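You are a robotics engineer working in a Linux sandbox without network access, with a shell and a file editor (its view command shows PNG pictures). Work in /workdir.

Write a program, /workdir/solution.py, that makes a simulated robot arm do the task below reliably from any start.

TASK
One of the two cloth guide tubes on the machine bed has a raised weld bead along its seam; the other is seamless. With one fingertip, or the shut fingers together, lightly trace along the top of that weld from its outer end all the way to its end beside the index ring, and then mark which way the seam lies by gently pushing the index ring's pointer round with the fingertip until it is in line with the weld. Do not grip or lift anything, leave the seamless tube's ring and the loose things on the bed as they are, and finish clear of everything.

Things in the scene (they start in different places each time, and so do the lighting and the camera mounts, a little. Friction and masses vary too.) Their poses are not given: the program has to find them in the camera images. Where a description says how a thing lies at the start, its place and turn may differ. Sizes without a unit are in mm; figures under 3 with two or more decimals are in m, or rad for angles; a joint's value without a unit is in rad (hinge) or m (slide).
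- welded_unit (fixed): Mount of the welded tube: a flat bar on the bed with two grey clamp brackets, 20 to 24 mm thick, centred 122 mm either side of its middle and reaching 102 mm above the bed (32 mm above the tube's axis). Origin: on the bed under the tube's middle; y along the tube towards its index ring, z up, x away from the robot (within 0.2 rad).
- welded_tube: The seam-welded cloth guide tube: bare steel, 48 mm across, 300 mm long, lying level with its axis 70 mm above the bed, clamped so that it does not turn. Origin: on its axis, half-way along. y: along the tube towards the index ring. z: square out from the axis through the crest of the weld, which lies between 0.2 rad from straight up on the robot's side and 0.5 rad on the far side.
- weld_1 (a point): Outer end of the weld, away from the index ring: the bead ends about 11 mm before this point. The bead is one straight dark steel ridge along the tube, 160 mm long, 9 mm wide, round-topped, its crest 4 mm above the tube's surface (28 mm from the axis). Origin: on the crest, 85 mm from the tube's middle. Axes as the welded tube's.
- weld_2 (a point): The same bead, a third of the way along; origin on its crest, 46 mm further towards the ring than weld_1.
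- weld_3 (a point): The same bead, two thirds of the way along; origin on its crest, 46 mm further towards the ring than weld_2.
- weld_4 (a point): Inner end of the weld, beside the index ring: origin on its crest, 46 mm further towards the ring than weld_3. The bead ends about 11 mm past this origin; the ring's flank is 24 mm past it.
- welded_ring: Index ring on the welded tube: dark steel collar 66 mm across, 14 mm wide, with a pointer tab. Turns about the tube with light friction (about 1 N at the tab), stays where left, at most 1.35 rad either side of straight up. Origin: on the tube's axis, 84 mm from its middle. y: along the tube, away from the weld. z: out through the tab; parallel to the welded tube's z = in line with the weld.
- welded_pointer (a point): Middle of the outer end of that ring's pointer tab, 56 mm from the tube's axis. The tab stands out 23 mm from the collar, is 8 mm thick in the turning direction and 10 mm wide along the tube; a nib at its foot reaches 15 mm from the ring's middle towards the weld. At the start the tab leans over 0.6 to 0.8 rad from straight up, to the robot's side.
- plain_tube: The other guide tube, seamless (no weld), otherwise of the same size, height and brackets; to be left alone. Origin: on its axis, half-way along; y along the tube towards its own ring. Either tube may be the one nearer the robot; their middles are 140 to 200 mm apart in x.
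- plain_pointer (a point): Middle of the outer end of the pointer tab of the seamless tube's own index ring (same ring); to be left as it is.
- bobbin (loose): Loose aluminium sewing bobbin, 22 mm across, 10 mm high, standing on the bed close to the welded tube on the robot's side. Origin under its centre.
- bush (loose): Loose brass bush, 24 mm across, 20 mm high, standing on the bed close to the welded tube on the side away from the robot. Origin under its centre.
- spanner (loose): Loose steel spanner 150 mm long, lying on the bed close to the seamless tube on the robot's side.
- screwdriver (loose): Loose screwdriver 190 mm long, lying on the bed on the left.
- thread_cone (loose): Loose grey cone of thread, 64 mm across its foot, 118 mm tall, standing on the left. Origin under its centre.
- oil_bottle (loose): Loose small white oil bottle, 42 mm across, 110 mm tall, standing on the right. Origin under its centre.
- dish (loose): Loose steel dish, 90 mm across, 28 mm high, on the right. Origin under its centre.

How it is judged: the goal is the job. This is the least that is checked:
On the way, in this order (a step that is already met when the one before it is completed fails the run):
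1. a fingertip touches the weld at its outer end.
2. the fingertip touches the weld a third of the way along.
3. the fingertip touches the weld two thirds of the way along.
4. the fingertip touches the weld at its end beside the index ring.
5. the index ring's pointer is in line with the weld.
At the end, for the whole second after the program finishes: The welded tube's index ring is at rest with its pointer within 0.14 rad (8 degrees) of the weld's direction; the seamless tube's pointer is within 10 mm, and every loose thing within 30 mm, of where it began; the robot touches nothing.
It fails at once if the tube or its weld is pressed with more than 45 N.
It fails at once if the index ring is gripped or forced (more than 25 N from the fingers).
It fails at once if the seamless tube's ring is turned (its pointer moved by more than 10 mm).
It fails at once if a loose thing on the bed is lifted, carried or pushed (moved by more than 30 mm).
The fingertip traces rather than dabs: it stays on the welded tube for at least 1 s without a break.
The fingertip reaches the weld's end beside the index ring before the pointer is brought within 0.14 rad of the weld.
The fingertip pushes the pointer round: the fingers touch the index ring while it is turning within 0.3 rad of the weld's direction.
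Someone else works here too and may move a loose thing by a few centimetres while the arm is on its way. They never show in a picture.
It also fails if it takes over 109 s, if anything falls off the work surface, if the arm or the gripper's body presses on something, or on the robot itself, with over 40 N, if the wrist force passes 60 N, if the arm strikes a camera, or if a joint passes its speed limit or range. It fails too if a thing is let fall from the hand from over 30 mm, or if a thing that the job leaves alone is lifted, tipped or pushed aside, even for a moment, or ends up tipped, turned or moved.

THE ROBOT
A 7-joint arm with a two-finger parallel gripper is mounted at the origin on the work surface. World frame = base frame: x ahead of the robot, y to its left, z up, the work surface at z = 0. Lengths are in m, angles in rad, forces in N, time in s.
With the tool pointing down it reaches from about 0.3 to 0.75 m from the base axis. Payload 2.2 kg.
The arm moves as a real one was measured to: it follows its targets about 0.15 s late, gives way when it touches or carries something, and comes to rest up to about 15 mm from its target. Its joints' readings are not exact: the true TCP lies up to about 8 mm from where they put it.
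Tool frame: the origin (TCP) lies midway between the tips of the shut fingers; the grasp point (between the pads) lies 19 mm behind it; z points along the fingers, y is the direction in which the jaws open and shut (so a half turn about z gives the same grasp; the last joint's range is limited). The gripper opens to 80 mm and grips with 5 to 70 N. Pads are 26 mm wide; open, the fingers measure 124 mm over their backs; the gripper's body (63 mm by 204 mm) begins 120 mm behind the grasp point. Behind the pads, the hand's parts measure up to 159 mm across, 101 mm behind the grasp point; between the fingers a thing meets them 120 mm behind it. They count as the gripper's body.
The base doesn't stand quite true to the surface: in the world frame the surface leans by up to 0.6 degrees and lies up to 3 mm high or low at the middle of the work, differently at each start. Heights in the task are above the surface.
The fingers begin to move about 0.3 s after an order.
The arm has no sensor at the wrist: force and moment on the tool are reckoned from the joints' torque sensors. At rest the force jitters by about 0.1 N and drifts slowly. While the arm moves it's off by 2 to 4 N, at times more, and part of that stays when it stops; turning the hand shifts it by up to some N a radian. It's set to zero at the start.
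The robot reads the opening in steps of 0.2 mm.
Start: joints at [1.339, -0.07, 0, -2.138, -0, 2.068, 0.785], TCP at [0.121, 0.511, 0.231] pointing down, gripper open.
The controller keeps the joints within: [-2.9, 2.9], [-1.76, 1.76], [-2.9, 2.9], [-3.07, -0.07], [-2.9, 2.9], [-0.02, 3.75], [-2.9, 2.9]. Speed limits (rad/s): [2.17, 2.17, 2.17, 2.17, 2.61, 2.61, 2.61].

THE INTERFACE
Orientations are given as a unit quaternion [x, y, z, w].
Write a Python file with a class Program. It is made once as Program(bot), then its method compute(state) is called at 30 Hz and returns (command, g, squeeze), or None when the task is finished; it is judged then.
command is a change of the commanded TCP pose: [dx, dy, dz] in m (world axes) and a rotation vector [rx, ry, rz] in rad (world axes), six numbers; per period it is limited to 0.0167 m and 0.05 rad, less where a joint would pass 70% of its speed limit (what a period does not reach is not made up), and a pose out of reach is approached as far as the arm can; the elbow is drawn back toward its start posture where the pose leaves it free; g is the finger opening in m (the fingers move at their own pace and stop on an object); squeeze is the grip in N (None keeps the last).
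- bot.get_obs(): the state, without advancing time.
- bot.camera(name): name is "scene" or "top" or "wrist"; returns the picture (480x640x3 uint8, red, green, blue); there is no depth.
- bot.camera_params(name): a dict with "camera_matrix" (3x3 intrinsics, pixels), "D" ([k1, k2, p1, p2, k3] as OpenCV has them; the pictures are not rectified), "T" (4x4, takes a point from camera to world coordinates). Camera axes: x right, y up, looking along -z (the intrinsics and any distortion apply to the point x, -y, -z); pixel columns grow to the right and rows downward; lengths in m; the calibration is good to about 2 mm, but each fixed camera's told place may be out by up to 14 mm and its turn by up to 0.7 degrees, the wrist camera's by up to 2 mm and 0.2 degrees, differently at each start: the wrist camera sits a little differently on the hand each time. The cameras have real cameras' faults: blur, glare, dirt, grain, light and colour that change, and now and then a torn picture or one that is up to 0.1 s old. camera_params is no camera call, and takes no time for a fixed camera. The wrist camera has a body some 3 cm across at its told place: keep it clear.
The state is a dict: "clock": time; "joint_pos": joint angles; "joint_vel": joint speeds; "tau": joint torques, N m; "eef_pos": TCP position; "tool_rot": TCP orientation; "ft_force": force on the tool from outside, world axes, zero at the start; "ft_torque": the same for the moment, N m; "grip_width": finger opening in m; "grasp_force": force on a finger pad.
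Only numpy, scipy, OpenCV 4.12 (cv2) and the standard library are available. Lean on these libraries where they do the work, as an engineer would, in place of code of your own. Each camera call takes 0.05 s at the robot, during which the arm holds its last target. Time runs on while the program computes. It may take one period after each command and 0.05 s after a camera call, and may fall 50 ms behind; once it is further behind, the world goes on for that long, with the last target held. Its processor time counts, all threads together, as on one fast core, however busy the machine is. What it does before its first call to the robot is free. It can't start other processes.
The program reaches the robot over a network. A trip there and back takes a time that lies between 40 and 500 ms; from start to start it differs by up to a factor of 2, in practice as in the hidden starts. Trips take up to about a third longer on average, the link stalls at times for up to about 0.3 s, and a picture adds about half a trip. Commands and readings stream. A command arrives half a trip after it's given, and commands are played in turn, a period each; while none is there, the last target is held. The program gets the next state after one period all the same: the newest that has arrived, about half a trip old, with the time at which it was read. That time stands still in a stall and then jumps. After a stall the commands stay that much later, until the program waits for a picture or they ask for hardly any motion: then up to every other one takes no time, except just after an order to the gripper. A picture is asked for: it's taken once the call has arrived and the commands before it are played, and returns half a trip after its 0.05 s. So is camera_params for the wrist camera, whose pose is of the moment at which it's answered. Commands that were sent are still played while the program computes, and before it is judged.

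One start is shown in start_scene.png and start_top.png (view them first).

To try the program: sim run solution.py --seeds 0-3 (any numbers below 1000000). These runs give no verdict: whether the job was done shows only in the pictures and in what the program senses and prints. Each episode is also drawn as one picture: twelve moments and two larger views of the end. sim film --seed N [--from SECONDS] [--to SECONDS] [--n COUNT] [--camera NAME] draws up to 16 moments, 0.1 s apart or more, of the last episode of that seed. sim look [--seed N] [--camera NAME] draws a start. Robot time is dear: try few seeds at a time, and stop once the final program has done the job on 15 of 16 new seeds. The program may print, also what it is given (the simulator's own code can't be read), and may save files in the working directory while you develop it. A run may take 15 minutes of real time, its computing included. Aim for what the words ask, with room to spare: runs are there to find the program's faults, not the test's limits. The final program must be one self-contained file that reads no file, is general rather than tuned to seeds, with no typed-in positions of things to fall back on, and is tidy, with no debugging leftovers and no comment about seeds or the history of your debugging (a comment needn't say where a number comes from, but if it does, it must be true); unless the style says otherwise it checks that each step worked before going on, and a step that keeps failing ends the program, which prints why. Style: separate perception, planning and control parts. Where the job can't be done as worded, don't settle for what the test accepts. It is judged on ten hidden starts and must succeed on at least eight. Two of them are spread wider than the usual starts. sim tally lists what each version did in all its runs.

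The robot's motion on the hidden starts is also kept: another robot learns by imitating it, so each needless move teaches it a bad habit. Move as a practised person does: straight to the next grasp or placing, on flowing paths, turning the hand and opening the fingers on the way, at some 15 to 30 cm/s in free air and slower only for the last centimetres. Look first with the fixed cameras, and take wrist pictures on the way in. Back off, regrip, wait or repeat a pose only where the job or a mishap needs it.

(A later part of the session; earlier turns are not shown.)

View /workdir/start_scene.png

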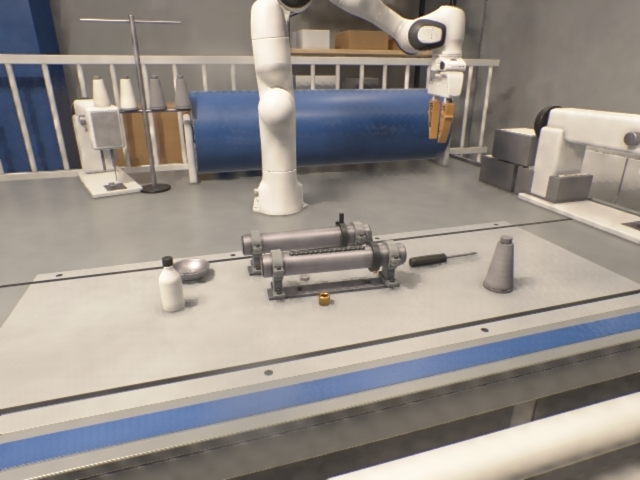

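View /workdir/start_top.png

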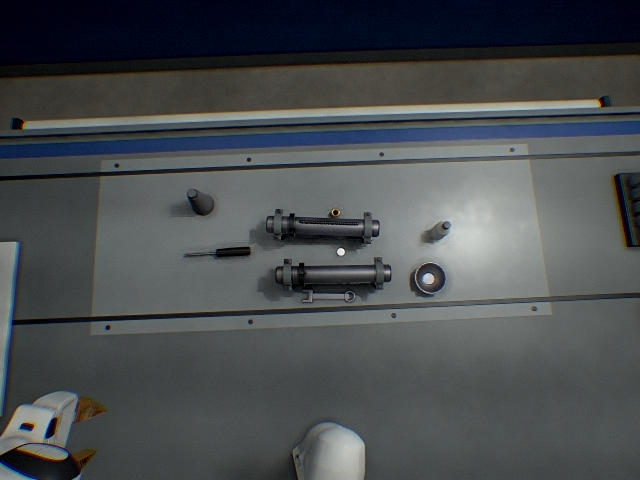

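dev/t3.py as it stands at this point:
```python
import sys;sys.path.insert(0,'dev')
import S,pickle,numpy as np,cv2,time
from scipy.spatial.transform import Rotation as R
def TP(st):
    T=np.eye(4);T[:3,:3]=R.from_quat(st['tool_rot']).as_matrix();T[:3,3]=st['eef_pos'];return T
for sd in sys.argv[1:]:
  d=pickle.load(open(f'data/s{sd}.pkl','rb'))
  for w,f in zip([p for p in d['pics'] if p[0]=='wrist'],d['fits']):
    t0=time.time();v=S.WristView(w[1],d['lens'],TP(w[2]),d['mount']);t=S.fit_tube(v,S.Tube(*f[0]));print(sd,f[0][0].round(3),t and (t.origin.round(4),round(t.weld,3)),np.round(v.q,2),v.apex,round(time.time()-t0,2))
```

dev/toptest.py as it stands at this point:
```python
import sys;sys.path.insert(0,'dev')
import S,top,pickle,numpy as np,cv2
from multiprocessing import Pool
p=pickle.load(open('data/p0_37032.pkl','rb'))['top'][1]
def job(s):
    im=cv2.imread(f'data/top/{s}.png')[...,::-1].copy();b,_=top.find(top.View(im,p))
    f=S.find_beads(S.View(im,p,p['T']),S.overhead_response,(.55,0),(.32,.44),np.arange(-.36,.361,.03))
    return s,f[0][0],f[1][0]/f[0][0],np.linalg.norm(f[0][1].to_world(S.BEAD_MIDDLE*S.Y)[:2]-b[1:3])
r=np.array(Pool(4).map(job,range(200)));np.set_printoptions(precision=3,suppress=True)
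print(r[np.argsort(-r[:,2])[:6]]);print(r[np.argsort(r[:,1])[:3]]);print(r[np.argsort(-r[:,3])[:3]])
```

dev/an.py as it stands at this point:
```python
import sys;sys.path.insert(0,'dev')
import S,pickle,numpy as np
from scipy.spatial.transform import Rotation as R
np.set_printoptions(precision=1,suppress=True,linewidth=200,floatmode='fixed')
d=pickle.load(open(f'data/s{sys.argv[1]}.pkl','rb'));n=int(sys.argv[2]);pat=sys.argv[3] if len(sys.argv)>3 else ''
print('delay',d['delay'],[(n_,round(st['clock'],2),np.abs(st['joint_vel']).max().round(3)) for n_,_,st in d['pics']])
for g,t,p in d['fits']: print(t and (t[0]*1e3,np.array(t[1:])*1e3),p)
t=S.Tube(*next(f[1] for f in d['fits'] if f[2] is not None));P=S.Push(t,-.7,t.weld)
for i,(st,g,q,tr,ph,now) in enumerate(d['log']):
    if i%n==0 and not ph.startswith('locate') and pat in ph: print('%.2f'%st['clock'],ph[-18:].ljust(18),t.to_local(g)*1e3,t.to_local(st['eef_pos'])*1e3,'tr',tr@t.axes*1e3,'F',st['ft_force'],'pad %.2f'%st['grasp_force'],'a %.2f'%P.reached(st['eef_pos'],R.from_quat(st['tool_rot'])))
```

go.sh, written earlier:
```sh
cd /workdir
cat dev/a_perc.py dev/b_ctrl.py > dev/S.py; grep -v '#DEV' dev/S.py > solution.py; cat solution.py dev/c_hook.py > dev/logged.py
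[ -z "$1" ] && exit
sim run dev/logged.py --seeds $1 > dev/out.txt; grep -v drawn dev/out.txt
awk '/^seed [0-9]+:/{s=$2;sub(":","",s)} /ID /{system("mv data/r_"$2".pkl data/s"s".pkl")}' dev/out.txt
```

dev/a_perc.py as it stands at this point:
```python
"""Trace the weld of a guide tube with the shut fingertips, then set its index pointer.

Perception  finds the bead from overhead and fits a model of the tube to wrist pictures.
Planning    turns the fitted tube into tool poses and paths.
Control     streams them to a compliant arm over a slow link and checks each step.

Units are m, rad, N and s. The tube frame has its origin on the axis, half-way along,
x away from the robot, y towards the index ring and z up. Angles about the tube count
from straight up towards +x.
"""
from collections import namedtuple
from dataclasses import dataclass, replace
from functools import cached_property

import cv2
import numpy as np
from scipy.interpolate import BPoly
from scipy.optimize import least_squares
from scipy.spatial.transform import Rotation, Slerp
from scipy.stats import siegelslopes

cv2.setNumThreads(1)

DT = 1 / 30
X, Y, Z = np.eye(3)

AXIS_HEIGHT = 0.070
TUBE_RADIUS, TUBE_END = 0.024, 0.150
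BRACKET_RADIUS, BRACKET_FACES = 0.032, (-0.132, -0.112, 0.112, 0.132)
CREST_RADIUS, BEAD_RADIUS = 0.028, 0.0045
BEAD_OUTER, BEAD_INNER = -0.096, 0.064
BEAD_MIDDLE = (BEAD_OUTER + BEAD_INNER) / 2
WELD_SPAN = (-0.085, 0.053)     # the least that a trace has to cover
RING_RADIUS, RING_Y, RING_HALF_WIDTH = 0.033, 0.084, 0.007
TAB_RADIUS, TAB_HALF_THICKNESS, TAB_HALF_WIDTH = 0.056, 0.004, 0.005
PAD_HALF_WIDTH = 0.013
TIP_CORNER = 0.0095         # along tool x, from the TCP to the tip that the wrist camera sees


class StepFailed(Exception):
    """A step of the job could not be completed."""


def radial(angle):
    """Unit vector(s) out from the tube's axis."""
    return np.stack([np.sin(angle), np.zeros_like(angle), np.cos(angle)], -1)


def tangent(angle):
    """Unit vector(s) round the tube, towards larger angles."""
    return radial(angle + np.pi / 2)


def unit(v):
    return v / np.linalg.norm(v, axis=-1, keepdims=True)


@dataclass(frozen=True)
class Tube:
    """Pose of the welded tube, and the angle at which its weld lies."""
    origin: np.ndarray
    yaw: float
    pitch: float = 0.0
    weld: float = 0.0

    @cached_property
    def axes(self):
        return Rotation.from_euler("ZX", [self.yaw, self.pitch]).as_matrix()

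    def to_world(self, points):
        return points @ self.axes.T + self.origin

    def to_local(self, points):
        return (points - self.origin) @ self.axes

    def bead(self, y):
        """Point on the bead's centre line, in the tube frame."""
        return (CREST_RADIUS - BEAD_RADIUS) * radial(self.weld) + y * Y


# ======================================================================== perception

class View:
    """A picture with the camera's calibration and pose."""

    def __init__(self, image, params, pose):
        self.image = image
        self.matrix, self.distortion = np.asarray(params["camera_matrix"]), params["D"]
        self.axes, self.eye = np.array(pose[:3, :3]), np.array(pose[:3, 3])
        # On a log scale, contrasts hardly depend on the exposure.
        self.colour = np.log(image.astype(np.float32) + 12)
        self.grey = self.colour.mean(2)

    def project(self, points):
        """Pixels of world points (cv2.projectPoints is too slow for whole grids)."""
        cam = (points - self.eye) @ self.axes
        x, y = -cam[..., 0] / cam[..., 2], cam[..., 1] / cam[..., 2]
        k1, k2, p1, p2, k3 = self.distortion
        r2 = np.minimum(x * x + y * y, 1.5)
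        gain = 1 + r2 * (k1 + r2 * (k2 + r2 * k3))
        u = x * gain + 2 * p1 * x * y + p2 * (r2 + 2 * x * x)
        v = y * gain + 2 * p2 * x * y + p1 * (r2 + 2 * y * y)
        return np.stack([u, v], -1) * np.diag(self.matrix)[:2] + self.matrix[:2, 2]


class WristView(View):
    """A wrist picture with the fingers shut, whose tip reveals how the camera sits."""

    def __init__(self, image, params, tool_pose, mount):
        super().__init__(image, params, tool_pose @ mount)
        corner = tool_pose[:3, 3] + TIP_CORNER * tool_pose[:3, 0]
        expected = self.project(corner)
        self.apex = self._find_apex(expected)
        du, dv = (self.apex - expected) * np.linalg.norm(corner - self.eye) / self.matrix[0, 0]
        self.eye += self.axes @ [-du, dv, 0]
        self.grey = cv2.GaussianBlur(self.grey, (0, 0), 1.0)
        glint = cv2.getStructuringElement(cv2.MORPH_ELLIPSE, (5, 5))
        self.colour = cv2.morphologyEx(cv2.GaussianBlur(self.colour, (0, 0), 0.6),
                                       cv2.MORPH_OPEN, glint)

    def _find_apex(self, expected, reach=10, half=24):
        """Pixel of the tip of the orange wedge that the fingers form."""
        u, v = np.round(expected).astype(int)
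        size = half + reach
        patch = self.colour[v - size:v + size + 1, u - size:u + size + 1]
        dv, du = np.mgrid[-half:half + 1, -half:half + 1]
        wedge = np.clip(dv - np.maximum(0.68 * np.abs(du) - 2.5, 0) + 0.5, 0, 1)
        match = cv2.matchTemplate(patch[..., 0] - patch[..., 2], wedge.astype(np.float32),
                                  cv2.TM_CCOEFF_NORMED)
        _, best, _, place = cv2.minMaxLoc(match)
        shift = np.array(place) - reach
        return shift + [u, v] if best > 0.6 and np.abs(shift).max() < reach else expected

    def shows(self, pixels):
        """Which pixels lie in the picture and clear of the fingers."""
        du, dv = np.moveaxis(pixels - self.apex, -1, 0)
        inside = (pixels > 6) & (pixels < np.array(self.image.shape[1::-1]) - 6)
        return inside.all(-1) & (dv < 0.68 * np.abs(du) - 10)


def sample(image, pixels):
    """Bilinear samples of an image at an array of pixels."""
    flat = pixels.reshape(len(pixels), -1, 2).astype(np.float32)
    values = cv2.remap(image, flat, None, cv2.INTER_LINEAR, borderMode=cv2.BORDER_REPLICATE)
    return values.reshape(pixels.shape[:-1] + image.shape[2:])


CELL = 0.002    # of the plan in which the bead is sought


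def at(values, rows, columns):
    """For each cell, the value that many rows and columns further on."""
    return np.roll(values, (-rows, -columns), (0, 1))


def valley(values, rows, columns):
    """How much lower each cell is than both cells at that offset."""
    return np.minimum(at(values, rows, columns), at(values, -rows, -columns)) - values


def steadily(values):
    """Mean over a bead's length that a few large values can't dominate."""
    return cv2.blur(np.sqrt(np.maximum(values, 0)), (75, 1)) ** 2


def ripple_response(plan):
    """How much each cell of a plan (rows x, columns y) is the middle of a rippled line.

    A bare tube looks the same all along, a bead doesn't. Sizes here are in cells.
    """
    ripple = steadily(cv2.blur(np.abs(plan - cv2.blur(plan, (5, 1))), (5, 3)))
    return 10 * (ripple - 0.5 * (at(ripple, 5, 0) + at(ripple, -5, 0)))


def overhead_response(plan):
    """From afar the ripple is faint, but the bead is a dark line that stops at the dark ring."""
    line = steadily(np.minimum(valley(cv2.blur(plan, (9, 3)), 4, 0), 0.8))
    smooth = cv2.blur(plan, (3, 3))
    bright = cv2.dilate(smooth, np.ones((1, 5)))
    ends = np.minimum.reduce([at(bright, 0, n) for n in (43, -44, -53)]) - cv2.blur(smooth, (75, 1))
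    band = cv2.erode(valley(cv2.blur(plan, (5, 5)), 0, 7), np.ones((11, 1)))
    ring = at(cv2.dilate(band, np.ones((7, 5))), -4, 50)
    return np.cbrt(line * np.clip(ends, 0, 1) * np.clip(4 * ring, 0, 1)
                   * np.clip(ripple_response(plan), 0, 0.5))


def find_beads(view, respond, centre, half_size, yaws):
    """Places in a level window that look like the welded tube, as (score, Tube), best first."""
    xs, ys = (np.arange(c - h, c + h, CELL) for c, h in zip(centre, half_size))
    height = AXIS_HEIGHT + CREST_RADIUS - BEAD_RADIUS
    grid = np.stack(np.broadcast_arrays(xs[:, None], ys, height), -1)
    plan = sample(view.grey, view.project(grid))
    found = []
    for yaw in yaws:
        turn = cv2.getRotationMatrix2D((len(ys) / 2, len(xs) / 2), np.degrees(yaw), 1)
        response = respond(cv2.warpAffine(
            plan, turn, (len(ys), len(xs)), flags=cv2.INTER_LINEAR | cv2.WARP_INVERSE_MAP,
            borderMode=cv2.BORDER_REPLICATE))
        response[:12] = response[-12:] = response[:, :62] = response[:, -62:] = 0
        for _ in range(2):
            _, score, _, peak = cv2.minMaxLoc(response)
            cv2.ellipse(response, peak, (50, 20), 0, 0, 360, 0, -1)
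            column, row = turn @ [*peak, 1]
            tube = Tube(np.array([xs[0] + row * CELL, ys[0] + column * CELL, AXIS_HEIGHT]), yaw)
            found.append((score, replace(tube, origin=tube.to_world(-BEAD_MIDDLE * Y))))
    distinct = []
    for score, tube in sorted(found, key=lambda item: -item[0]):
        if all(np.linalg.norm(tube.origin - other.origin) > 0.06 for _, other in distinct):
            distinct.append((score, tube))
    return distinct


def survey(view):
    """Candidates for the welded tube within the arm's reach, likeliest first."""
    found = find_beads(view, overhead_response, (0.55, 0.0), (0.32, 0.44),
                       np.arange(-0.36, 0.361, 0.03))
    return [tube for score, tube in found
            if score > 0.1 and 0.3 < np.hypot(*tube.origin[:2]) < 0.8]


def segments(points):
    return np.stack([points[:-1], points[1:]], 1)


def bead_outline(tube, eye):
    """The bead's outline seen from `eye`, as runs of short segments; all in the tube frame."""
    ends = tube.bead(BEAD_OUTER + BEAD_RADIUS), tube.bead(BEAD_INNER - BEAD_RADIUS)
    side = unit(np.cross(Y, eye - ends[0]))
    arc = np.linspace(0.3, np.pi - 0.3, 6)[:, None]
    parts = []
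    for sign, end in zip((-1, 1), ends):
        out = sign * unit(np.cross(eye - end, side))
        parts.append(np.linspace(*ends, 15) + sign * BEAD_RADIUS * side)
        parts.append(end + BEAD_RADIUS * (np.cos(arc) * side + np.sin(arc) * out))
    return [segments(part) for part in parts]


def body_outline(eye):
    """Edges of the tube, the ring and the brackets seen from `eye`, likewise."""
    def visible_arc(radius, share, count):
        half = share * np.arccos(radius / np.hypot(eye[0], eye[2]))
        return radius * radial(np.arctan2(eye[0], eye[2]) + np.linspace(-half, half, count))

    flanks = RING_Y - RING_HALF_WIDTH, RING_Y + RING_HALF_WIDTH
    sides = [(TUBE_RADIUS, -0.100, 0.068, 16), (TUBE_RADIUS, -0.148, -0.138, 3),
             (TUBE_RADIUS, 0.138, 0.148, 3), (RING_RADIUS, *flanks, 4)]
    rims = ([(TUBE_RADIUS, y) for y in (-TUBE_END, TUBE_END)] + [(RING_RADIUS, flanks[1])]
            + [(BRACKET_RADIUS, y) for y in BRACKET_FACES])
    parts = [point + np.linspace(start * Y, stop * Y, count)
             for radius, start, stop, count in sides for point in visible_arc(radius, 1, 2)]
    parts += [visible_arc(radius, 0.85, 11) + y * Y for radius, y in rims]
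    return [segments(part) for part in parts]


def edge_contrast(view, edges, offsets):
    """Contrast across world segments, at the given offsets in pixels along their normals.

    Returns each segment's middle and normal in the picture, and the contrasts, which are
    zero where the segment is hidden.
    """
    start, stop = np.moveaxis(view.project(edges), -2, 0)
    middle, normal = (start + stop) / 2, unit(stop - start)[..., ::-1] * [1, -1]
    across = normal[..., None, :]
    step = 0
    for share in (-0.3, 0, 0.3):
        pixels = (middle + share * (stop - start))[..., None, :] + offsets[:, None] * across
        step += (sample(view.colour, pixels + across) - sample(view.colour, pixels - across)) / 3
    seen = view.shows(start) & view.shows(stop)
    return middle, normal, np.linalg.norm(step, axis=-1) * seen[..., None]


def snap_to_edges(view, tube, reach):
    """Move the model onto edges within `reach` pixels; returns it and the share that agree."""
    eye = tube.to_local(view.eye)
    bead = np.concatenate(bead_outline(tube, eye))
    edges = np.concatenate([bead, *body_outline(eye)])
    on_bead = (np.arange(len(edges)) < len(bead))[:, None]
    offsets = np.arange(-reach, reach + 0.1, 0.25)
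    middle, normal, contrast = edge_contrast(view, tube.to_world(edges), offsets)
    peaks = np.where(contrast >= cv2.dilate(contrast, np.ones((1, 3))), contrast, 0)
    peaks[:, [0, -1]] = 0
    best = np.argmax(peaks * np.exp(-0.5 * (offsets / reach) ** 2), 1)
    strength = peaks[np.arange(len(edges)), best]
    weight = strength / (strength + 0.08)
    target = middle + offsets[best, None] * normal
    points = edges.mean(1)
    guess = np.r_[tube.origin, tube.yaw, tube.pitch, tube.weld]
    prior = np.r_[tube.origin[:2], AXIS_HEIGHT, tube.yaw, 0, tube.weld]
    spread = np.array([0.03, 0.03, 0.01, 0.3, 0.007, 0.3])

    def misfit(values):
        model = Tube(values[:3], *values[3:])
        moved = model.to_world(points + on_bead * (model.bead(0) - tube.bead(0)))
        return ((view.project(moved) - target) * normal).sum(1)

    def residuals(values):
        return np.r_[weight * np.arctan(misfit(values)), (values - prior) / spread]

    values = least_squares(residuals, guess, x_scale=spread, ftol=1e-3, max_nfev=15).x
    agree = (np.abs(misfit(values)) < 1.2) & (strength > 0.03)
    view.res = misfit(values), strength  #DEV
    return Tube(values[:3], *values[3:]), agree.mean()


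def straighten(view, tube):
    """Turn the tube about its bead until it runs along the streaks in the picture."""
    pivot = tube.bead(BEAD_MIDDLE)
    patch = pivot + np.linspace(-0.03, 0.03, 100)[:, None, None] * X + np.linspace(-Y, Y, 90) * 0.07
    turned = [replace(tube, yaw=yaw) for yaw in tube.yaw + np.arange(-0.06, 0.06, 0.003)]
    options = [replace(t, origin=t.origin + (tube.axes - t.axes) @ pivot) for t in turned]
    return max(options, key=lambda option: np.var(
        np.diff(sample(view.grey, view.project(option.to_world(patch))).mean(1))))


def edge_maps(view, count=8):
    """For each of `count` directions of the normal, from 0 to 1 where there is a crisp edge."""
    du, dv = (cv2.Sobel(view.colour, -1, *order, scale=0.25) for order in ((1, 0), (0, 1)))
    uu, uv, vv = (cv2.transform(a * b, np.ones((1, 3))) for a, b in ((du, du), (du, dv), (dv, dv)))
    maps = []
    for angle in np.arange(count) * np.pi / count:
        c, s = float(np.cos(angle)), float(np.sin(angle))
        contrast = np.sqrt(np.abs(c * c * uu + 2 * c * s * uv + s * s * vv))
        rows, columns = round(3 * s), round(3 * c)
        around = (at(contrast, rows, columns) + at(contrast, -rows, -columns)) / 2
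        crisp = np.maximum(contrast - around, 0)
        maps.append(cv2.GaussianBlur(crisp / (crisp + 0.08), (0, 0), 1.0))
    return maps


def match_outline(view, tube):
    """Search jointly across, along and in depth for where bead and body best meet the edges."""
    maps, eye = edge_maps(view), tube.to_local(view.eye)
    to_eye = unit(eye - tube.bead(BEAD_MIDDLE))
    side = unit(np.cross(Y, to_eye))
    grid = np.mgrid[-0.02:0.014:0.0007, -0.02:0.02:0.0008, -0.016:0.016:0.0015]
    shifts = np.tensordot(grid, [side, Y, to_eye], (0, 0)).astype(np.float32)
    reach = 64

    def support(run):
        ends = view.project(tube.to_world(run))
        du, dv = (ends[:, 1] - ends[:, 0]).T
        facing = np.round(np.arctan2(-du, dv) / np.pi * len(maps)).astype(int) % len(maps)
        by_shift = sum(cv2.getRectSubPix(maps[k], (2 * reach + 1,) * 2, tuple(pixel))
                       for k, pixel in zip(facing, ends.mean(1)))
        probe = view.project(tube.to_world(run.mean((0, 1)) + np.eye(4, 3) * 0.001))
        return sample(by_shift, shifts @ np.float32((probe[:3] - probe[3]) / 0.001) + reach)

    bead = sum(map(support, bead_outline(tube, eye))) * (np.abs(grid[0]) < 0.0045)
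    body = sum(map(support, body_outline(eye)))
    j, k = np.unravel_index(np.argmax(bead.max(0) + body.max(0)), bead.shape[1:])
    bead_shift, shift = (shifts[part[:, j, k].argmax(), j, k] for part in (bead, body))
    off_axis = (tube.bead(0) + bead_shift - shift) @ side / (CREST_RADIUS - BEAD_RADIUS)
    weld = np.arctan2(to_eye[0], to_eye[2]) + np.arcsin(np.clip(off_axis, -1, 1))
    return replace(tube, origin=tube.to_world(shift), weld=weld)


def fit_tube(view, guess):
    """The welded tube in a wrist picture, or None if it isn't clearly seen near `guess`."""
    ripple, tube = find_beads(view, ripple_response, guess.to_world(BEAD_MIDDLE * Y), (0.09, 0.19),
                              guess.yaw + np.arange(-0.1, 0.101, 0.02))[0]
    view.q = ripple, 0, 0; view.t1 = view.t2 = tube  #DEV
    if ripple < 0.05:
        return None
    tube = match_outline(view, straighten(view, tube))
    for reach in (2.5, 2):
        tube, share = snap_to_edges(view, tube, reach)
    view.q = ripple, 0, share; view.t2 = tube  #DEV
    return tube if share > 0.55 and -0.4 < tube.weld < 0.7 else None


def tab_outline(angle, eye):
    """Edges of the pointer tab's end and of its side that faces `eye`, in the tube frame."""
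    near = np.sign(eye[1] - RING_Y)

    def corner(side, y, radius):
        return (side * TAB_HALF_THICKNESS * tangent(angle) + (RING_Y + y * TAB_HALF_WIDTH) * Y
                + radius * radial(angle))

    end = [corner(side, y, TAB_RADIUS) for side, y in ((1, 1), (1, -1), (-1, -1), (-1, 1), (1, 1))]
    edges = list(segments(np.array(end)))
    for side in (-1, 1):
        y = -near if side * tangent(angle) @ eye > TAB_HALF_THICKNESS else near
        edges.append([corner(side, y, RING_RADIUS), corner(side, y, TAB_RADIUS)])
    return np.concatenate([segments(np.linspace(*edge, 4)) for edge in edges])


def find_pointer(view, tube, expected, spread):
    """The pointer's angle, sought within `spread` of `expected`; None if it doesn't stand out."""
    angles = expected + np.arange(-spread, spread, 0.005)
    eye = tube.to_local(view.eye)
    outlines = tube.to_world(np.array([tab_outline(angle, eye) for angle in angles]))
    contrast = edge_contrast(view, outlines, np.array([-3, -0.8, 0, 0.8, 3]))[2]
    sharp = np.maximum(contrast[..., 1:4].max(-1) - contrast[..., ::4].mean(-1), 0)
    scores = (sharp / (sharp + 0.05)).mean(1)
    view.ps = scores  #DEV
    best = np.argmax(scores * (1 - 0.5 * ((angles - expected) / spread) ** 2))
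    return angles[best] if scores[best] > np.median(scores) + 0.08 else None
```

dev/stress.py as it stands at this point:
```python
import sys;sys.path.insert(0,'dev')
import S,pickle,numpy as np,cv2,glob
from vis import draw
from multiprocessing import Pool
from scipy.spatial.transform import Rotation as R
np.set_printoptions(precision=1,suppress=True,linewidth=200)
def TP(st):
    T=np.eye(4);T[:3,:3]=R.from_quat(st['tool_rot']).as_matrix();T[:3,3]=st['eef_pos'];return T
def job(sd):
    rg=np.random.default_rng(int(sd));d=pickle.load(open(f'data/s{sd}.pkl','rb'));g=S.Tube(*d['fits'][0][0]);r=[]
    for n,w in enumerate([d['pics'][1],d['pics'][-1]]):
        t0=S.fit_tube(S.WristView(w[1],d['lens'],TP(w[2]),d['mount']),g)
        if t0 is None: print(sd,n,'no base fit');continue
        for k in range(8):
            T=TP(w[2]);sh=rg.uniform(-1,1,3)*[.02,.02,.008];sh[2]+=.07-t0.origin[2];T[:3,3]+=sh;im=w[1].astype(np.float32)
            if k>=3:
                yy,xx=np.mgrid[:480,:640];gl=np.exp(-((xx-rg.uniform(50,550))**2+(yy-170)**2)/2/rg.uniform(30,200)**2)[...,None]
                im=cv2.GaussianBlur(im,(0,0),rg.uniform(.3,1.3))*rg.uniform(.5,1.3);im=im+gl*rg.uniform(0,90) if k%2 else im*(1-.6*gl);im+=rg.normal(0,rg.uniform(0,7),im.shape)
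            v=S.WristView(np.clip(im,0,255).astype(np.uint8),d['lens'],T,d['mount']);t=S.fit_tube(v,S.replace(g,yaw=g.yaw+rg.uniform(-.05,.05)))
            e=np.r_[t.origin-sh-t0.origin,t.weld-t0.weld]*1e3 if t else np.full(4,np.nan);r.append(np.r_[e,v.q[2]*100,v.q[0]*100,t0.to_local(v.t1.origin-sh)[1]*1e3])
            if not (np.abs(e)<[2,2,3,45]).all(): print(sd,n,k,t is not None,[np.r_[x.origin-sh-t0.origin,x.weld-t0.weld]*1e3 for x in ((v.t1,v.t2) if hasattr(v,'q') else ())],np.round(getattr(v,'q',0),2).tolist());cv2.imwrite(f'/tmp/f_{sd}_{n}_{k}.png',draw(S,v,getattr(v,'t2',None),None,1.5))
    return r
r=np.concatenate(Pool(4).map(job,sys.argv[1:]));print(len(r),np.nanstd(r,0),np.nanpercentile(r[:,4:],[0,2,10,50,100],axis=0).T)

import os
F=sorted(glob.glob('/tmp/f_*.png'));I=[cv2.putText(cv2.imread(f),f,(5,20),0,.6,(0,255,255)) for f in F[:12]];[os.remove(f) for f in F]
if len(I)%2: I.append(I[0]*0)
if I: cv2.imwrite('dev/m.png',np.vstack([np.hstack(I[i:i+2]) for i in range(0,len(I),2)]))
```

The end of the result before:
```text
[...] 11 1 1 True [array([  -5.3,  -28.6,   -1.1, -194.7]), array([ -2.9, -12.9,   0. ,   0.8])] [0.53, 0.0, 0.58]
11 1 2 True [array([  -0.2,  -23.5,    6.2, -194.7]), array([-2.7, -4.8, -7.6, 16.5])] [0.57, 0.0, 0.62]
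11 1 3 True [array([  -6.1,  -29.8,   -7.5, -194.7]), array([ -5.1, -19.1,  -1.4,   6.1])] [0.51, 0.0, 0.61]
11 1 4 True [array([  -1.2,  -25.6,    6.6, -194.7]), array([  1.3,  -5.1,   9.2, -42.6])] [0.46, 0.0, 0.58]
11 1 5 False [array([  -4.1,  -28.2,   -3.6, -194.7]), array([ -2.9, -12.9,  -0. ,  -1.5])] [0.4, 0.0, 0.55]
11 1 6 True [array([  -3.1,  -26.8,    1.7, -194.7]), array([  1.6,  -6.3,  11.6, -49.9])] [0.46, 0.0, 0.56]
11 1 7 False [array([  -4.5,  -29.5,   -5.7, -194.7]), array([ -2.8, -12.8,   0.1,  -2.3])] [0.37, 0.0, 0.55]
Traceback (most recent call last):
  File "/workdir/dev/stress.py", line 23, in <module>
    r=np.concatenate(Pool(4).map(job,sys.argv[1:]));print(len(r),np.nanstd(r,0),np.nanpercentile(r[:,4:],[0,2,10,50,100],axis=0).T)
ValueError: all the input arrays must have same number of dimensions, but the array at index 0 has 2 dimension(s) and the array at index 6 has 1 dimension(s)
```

```bash
cd /workdir; python3 - <<'E'
def rep(a,b):
    global s
    assert s.count(a)==1,a
    s=s.replace(a,b)
def cut(a,b,new=''):
    global s
    i=s.index(a);j=s.index(b,i);s=s[:i]+new+s[j:]
s=open('dev/a_perc.py').read()
cut("    ripple = steadily(","\n\ndef overhead",'''    rough = cv2.blur(np.abs(plan - cv2.blur(plan, (5, 1))), (5, 3))
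    beside = np.maximum(at(rough, 5, 0), at(rough, -5, 0))
    return cv2.blur(np.clip((rough - beside) / (rough + beside + 0.004), 0, 0.6), (79, 1))
''')
cut("def steadily","def ripple_response")
rep("    line = steadily(np.minimum(valley(cv2.blur(plan, (9, 3)), 4, 0), 0.8))","    line = cv2.blur(np.sqrt(np.clip(valley(cv2.blur(plan, (9, 3)), 4, 0), 0, 0.8)), (75, 1)) ** 2")
rep("np.clip(ripple_response(plan), 0, 0.5))","(ripple_response(plan) + 0.02))")
open('dev/a_perc.py','w').write(s)
E
sed -i 's/r=np.concatenate(Pool(4).map(job,sys.argv\[1:\]))/r=np.array(sum(Pool(4).map(job,sys.argv[1:]),[]))/' dev/stress.py
bash dev/go.sh; export OMP_NUM_THREADS=1; python3 dev/t3.py 10 | awk 'NR%3==1'; python3 dev/toptest.py; python3 dev/stress.py 0 1 2 3 4 5 6 7 8 9 10 11
```

```text
10 [0.556 0.034 0.07 ] (array([0.5506, 0.0402, 0.0747]), np.float64(0.43)) [0.6  0.   0.83] [326 272] 0.21
10 [ 0.717 -0.014  0.07 ] None [0.42 0.   0.39] [327 273] 0.19
10 [ 0.761 -0.21   0.07 ] None [0.17 0.   0.23] [327 273] 0.19
10 [0.61  0.025 0.07 ] None [0.27 0.   0.36] [327 272] 0.18
10 [ 0.763 -0.15   0.07 ] None [0.29 0.   0.18] [327 273] 0.18
10 [ 0.737 -0.008  0.07 ] None [0.27 0.   0.38] [327 272] 0.17
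[[  9.      0.562   0.798   0.   ]
 [104.      0.513   0.751   0.   ]
 [  2.      0.674   0.744   0.   ]
 [125.      0.308   0.737   0.   ]
 [ 32.      0.475   0.728   0.   ]
 [127.      0.31    0.687   0.008]]
[[168.      0.151   0.608   0.   ]
 [116.      0.27    0.607   0.   ]
 [118.      0.285   0.403   0.002]]
[[41.     0.714  0.188  0.01 ]
 [53.     0.614  0.635  0.01 ]
 [46.     0.636  0.343  0.01 ]]
10 1 no base fit
184 [0.2 0.2 0.2 5.1 3.5 2.7 4.2] [[ 69.7  73.   75.   80.6  86.8]
 [ 46.6  49.2  54.5  59.1  60. ]
 [-12.8 -10.4  -9.7  -6.4  10.4]]
```

```bash
cd /workdir; sed -i 's/if ripple < 0.05/if ripple < 0.3/; s/share > 0.55 and -0.4/share > 0.58 and -0.4/' dev/a_perc.py; bash dev/go.sh; python3 dev/pl.py 6 7 8 9 11; python3 dev/an.py 7 3 set_pointer
```

View /workdir/dev/m.png

```text
   6 T 18.2 dl 0.47 x 0.46 w -0.12 p0 -0.77 | y -88..59 lat -1.0 +1.9 up -3.0 on 1.00 pad 0.6/1.7 | touch-p0 -0.061 y 84 pad 1.6 amax-w -0.004 dw -0.017 err +0.037 pics 3
   7 T 17.2 dl 0.37 x 0.58 w +0.10 p0 -0.75 | y -87..59 lat -2.3 +1.8 up -1.0 on 1.00 pad 0.6/3.2 | touch-p0 +0.007 y 85 pad 0.6 amax-w +0.065 dw +0.023 err +0.042 pics 3
   8 T 18.5 dl 0.42 x 0.61 w +0.11 p0 -0.73 | y -87..57 lat -0.7 +1.5 up -0.6 on 1.00 pad 0.8/4.3 | touch-p0 -0.035 y 81 pad 0.7 amax-w -0.003 dw -0.001 err +0.011 pics 3
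   9 T 17.6 dl 0.39 x 0.61 w +0.08 p0 -0.69 | y -87..57 lat -0.2 +2.3 up -1.2 on 1.00 pad 0.8/5.2 | touch-p0 -0.033 y 83 pad 0.7 amax-w -0.001 dw -0.001 err +0.006 pics 3
  11 T 17.1 dl 0.36 x 0.48 w +0.21 p0 -0.72 | y -88..59 lat -2.0 +3.0 up -0.6 on 1.00 pad 0.7/2.2 | touch-p0 -0.033 y 83 pad 1.5 amax-w -0.005 dw -0.010 err +0.025 pics 3
delay 0.3665999999999979 [('top', 0.38, np.float64(0.0)), ('wrist', 4.55, np.float64(0.095)), ('wrist', 17.72, np.float64(0.001))]
(array([580.8,  -3.5,  75.7]), array([-130.1,    1.0,   97.1])) -0.7549999999999997
(array([579.5,  -3.2,  75.6]), array([-132.6,    1.5,  120.5])) 0.16209070865148556
12.13 ush_pointer/follow [ 2.1 60.5 25.7] [ 2.6 56.1 27.7] tr [ 6.1 -1.0 -0.3] F [ 1.4 -5.6  0.6] pad 0.42 a 0.64
12.23 ush_pointer/follow [ 1.6 59.3 30.0] [ 2.5 56.8 27.6] tr [ 6.1 -1.0 -0.3] F [ 1.8 -5.9  0.4] pad 0.46 a 0.64
12.33 ush_pointer/follow [-2.2 56.7 37.6] [ 2.4 57.4 27.6] tr [ 6.1 -1.0 -0.3] F [ 1.6 -5.9  0.6] pad 0.51 a 0.64
12.43 ush_pointer/follow [-11.6  53.5  44.0] [ 2.4 58.0 27.6] tr [ 6.1 -1.0 -0.3] F [ 0.7 -5.8  0.9] pad 0.57 a 0.64
12.53 ush_pointer/follow [-23.2  51.7  46.3] [ 2.4 58.5 27.6] tr [ 6.1 -1.0 -0.3] F [ 0.6 -5.8  1.1] pad 0.63 a 0.64
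12.63 ush_pointer/follow [-35.1  51.4  45.6] [ 2.4 58.8 27.6] tr [ 6.1 -1.0 -0.3] F [ 0.7 -5.3  1.1] pad 0.68 a 0.64
12.73 ush_pointer/follow [-46.4  53.4  42.2] [ 2.6 58.9 27.8] tr [ 6.1 -1.0 -0.3] F [ 0.3 -4.5  0.9] pad 0.50 a 0.64
12.83 ush_pointer/follow [-55.7  58.6  36.8] [ 3.1 59.0 28.4] tr [ 6.1 -1.0 -0.3] F [ 1.1 -3.8 -0.5] pad 0.04 a 0.64
12.93 ush_pointer/follow [-60.6  66.3  31.3] [ 3.2 58.6 31.6] tr [ 6.1 -1.0 -0.3] F [ 0.8 -2.6  0.1] pad 0.00 a 0.59
13.03 ush_pointer/follow [-61.7  73.9  27.9] [-1.7 56.7 36.8] tr [ 6.1 -1.0 -0.3] F [ 0.0 -2.2  0.8] pad 0.00 a 0.40
13.13 ush_pointer/follow [-61.4  79.7  26.5] [-12.4  54.1  40.4] tr [ 6.1 -1.0 -0.3] F [-0.4 -4.1  1.7] pad 0.00 a 0.11
13.23 ush_pointer/follow [-61.0  83.3  26.2] [-26.1  53.2  40.5] tr [ 6.1 -1.0 -0.3] F [-0.5 -3.2 -0.2] pad 0.00 a -0.18
13.33 inter/push_pointer [-60.5  84.0  26.2] [-39.8  54.9  36.9] tr [ 6.1 -1.0 -0.3] F [-2.1 -3.6  0.1] pad 0.00 a -0.44
13.43 inter/push_pointer [-58.8  84.0  26.2] [-51.1  59.8  31.0] tr [ 6.1 -1.0 -0.3] F [-1.1 -3.6  1.0] pad 0.00 a -0.70
13.53 inter/push_pointer [-56.5  84.0  26.2] [-58.2  67.5  25.2] tr [ 6.1 -1.0 -0.3] F [-1.5 -3.3  0.7] pad 0.00 a -0.89
13.63 inter/push_pointer [-53.8  84.0  26.2] [-60.3  75.3  21.7] tr [ 6.1 -1.0 -0.3] F [-1.5 -2.2  0.9] pad 0.00 a -0.96
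13.73 inter/push_pointer [-51.4  84.0  27.7] [-59.7  80.7  20.9] tr [ 5.5 -0.2  0.1] F [-2.2 -2.8 -0.4] pad 0.00 a -0.95
13.83 inter/push_pointer [-49.1  84.0  30.1] [-58.3  83.4  21.5] tr [ 5.0 -0.0  0.5] F [-1.1 -2.5  0.9] pad 0.00 a -0.91
13.93 inter/push_pointer [-46.6  84.0  32.5] [-57.8  83.8  21.7] tr [ 4.9 -0.3  0.5] F [-1.3 -3.6  0.4] pad 0.00 a -0.90
14.03 inter/push_pointer [-44.1  84.0  34.6] [-57.3  84.0  22.1] tr [ 5.3 -0.4  0.2] F [-0.8 -2.8 -0.2] pad 0.00 a -0.89
14.13 inter/push_pointer [-41.4  84.0  36.6] [-54.7  84.5  24.3] tr [ 5.5 -0.5  0.1] F [-1.7 -3.9 -0.9] pad 0.00 a -0.82
14.23 inter/push_pointer [-38.6  84.0  38.4] [-51.2  84.5  27.0] tr [ 5.2 -0.5  0.4] F [-4.0 -3.8  0.1] pad 0.57 a -0.73
14.33 inter/push_pointer [-35.7  84.0  40.1] [-49.5  84.4  28.9] tr [ 4.9 -0.6  0.7] F [-3.1 -3.5  0.3] pad 0.49 a -0.68
14.43 inter/push_pointer [-32.8  84.0  41.5] [-47.4  84.1  31.4] tr [ 4.9 -0.6  0.7] F [-2.4 -3.4 -0.9] pad 0.46 a -0.63
14.53 inter/push_pointer [-29.7  84.0  42.8] [-44.8  83.7  34.1] tr [ 5.0 -0.5  0.6] F [-2.8 -2.6 -0.4] pad 0.47 a -0.56
14.62 inter/push_pointer [-26.6  84.0  43.9] [-42.2  83.4  36.2] tr [ 5.0 -0.4  0.6] F [-3.2 -2.6 -1.9] pad 0.51 a -0.50
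14.73 inter/push_pointer [-23.4  84.0  44.8] [-39.1  83.4  38.2] tr [ 4.9 -0.2  0.7] F [-2.5 -3.0 -1.4] pad 0.51 a -0.44
14.83 inter/push_pointer [-20.2  84.0  45.5] [-36.4  83.4  40.0] tr [ 4.9 -0.2  0.7] F [-2.2 -3.7 -0.8] pad 0.46 a -0.38
14.93 inter/push_pointer [-17.4  84.0  46.0] [-33.7  83.1  41.7] tr [ 4.9 -0.0  0.7] F [-1.1 -3.3 -1.2] pad 0.46 a -0.32
15.03 inter/push_pointer [-15.5  84.0  46.2] [-30.8  82.8  43.2] tr [5.0 0.2 0.6] F [-2.0 -3.1 -1.0] pad 0.47 a -0.27
15.13 inter/push_pointer [-14.2  84.0  46.3] [-27.9  82.7  44.5] tr [5.0 0.5 0.5] F [-1.3 -2.8 -0.9] pad 0.47 a -0.21
15.22 inter/push_pointer [-13.3  84.0  46.4] [-25.3  82.7  45.3] tr [5.0 0.7 0.4] F [-2.1 -3.1 -1.1] pad 0.48 a -0.16
15.33 inter/push_pointer [-12.6  84.0  46.4] [-21.7  82.7  46.1] tr [5.0 0.9 0.3] F [-1.8 -3.4 -0.3] pad 0.49 a -0.09
15.43 inter/push_pointer [-12.2  84.0  46.4] [-18.6  82.7  46.7] tr [5.0 1.1 0.2] F [-2.8 -2.5 -1.1] pad 0.52 a -0.03
15.53 inter/push_pointer [-12.1  84.0  46.4] [-15.7  82.7  47.0] tr [5.0 1.3 0.1] F [-3.3 -2.8  0.7] pad 0.57 a 0.03
15.63 inter/push_pointer [-12.1  84.0  46.4] [-13.3  82.8  47.1] tr [ 5.0  1.5 -0.0] F [-2.7 -3.4  0.6] pad 0.56 a 0.08
15.73 set_pointer/follow [-15.0  84.0  47.2] [-11.7  82.8  47.1] tr [ 5.0  1.5 -0.0] F [-2.8 -4.0  0.7] pad 0.54 a 0.11
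15.83 set_pointer/follow [-22.1  83.9  49.6] [-10.6  82.9  47.1] tr [ 5.0  1.5 -0.0] F [-3.0 -2.6  0.6] pad 0.52 a 0.14
15.93 set_pointer/follow [-32.3  82.4  55.6] [-9.8 82.9 47.1] tr [ 5.0  1.5 -0.0] F [-3.0 -2.4  1.2] pad 0.51 a 0.15
16.03 set_pointer/follow [-40.9  74.2  66.5] [-9.3 83.0 47.1] tr [ 5.0  1.5 -0.0] F [-2.5 -2.7  1.1] pad 0.50 a 0.16
16.13 set_pointer/follow [-43.6  57.9  76.7] [-9.1 83.1 46.9] tr [ 5.0  1.5 -0.0] F [-2.7 -2.7  1.0] pad 0.49 a 0.17
16.23 set_pointer/follow [-43.5  41.4  83.1] [-9.3 83.1 46.8] tr [ 5.0  1.5 -0.0] F [-2.1 -2.4  0.7] pad 0.20 a 0.16
16.33 set_pointer/follow [-42.8  26.7  87.3] [-10.0  83.1  46.6] tr [ 5.0  1.5 -0.0] F [-0.8 -2.6  0.6] pad 0.00 a 0.15
16.43 set_pointer/follow [-42.0  13.9  90.1] [-13.9  82.5  47.1] tr [ 5.0  1.5 -0.0] F [ 0.8 -2.6 -1.2] pad 0.00 a 0.07
16.53 set_pointer/follow [-41.3   3.4  92.1] [-20.9  79.3  53.9] tr [ 5.0  1.5 -0.0] F [-1.2 -1.0 -1.5] pad 0.00 a -0.07
16.63 set_pointer/follow [-40.7  -4.8  93.5] [-26.2  68.0  67.2] tr [ 5.0  1.5 -0.0] F [-0.8 -2.3  0.2] pad 0.00 a -0.17
16.73 set_pointer/follow [-40.3 -10.8  94.4] [-28.5  48.1  80.0] tr [ 5.0  1.5 -0.0] F [-0.4 -2.3  1.3] pad 0.00 a -0.21
16.83 set_pointer/follow [-40.1 -14.3  94.9] [-29.6  28.1  86.8] tr [ 5.0  1.5 -0.0] F [-0.8 -3.6  0.7] pad 0.00 a -0.23
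16.93 /measure/look/hold [-40.0 -15.0  95.0] [-30.3  13.6  88.5] tr [ 5.0  1.5 -0.0] F [-1.4 -3.5 -0.6] pad 0.00 a -0.24
17.03 /measure/look/hold [-40.0 -15.0  95.0] [-30.4   3.9  88.6] tr [ 5.0  1.5 -0.0] F [-0.9 -3.4 -0.8] pad 0.00 a -0.24
17.13 /measure/look/hold [-40.0 -15.0  95.0] [-29.6  -3.6  89.0] tr [ 5.0  1.5 -0.0] F [-1.6 -2.6 -1.3] pad 0.00 a -0.23
```

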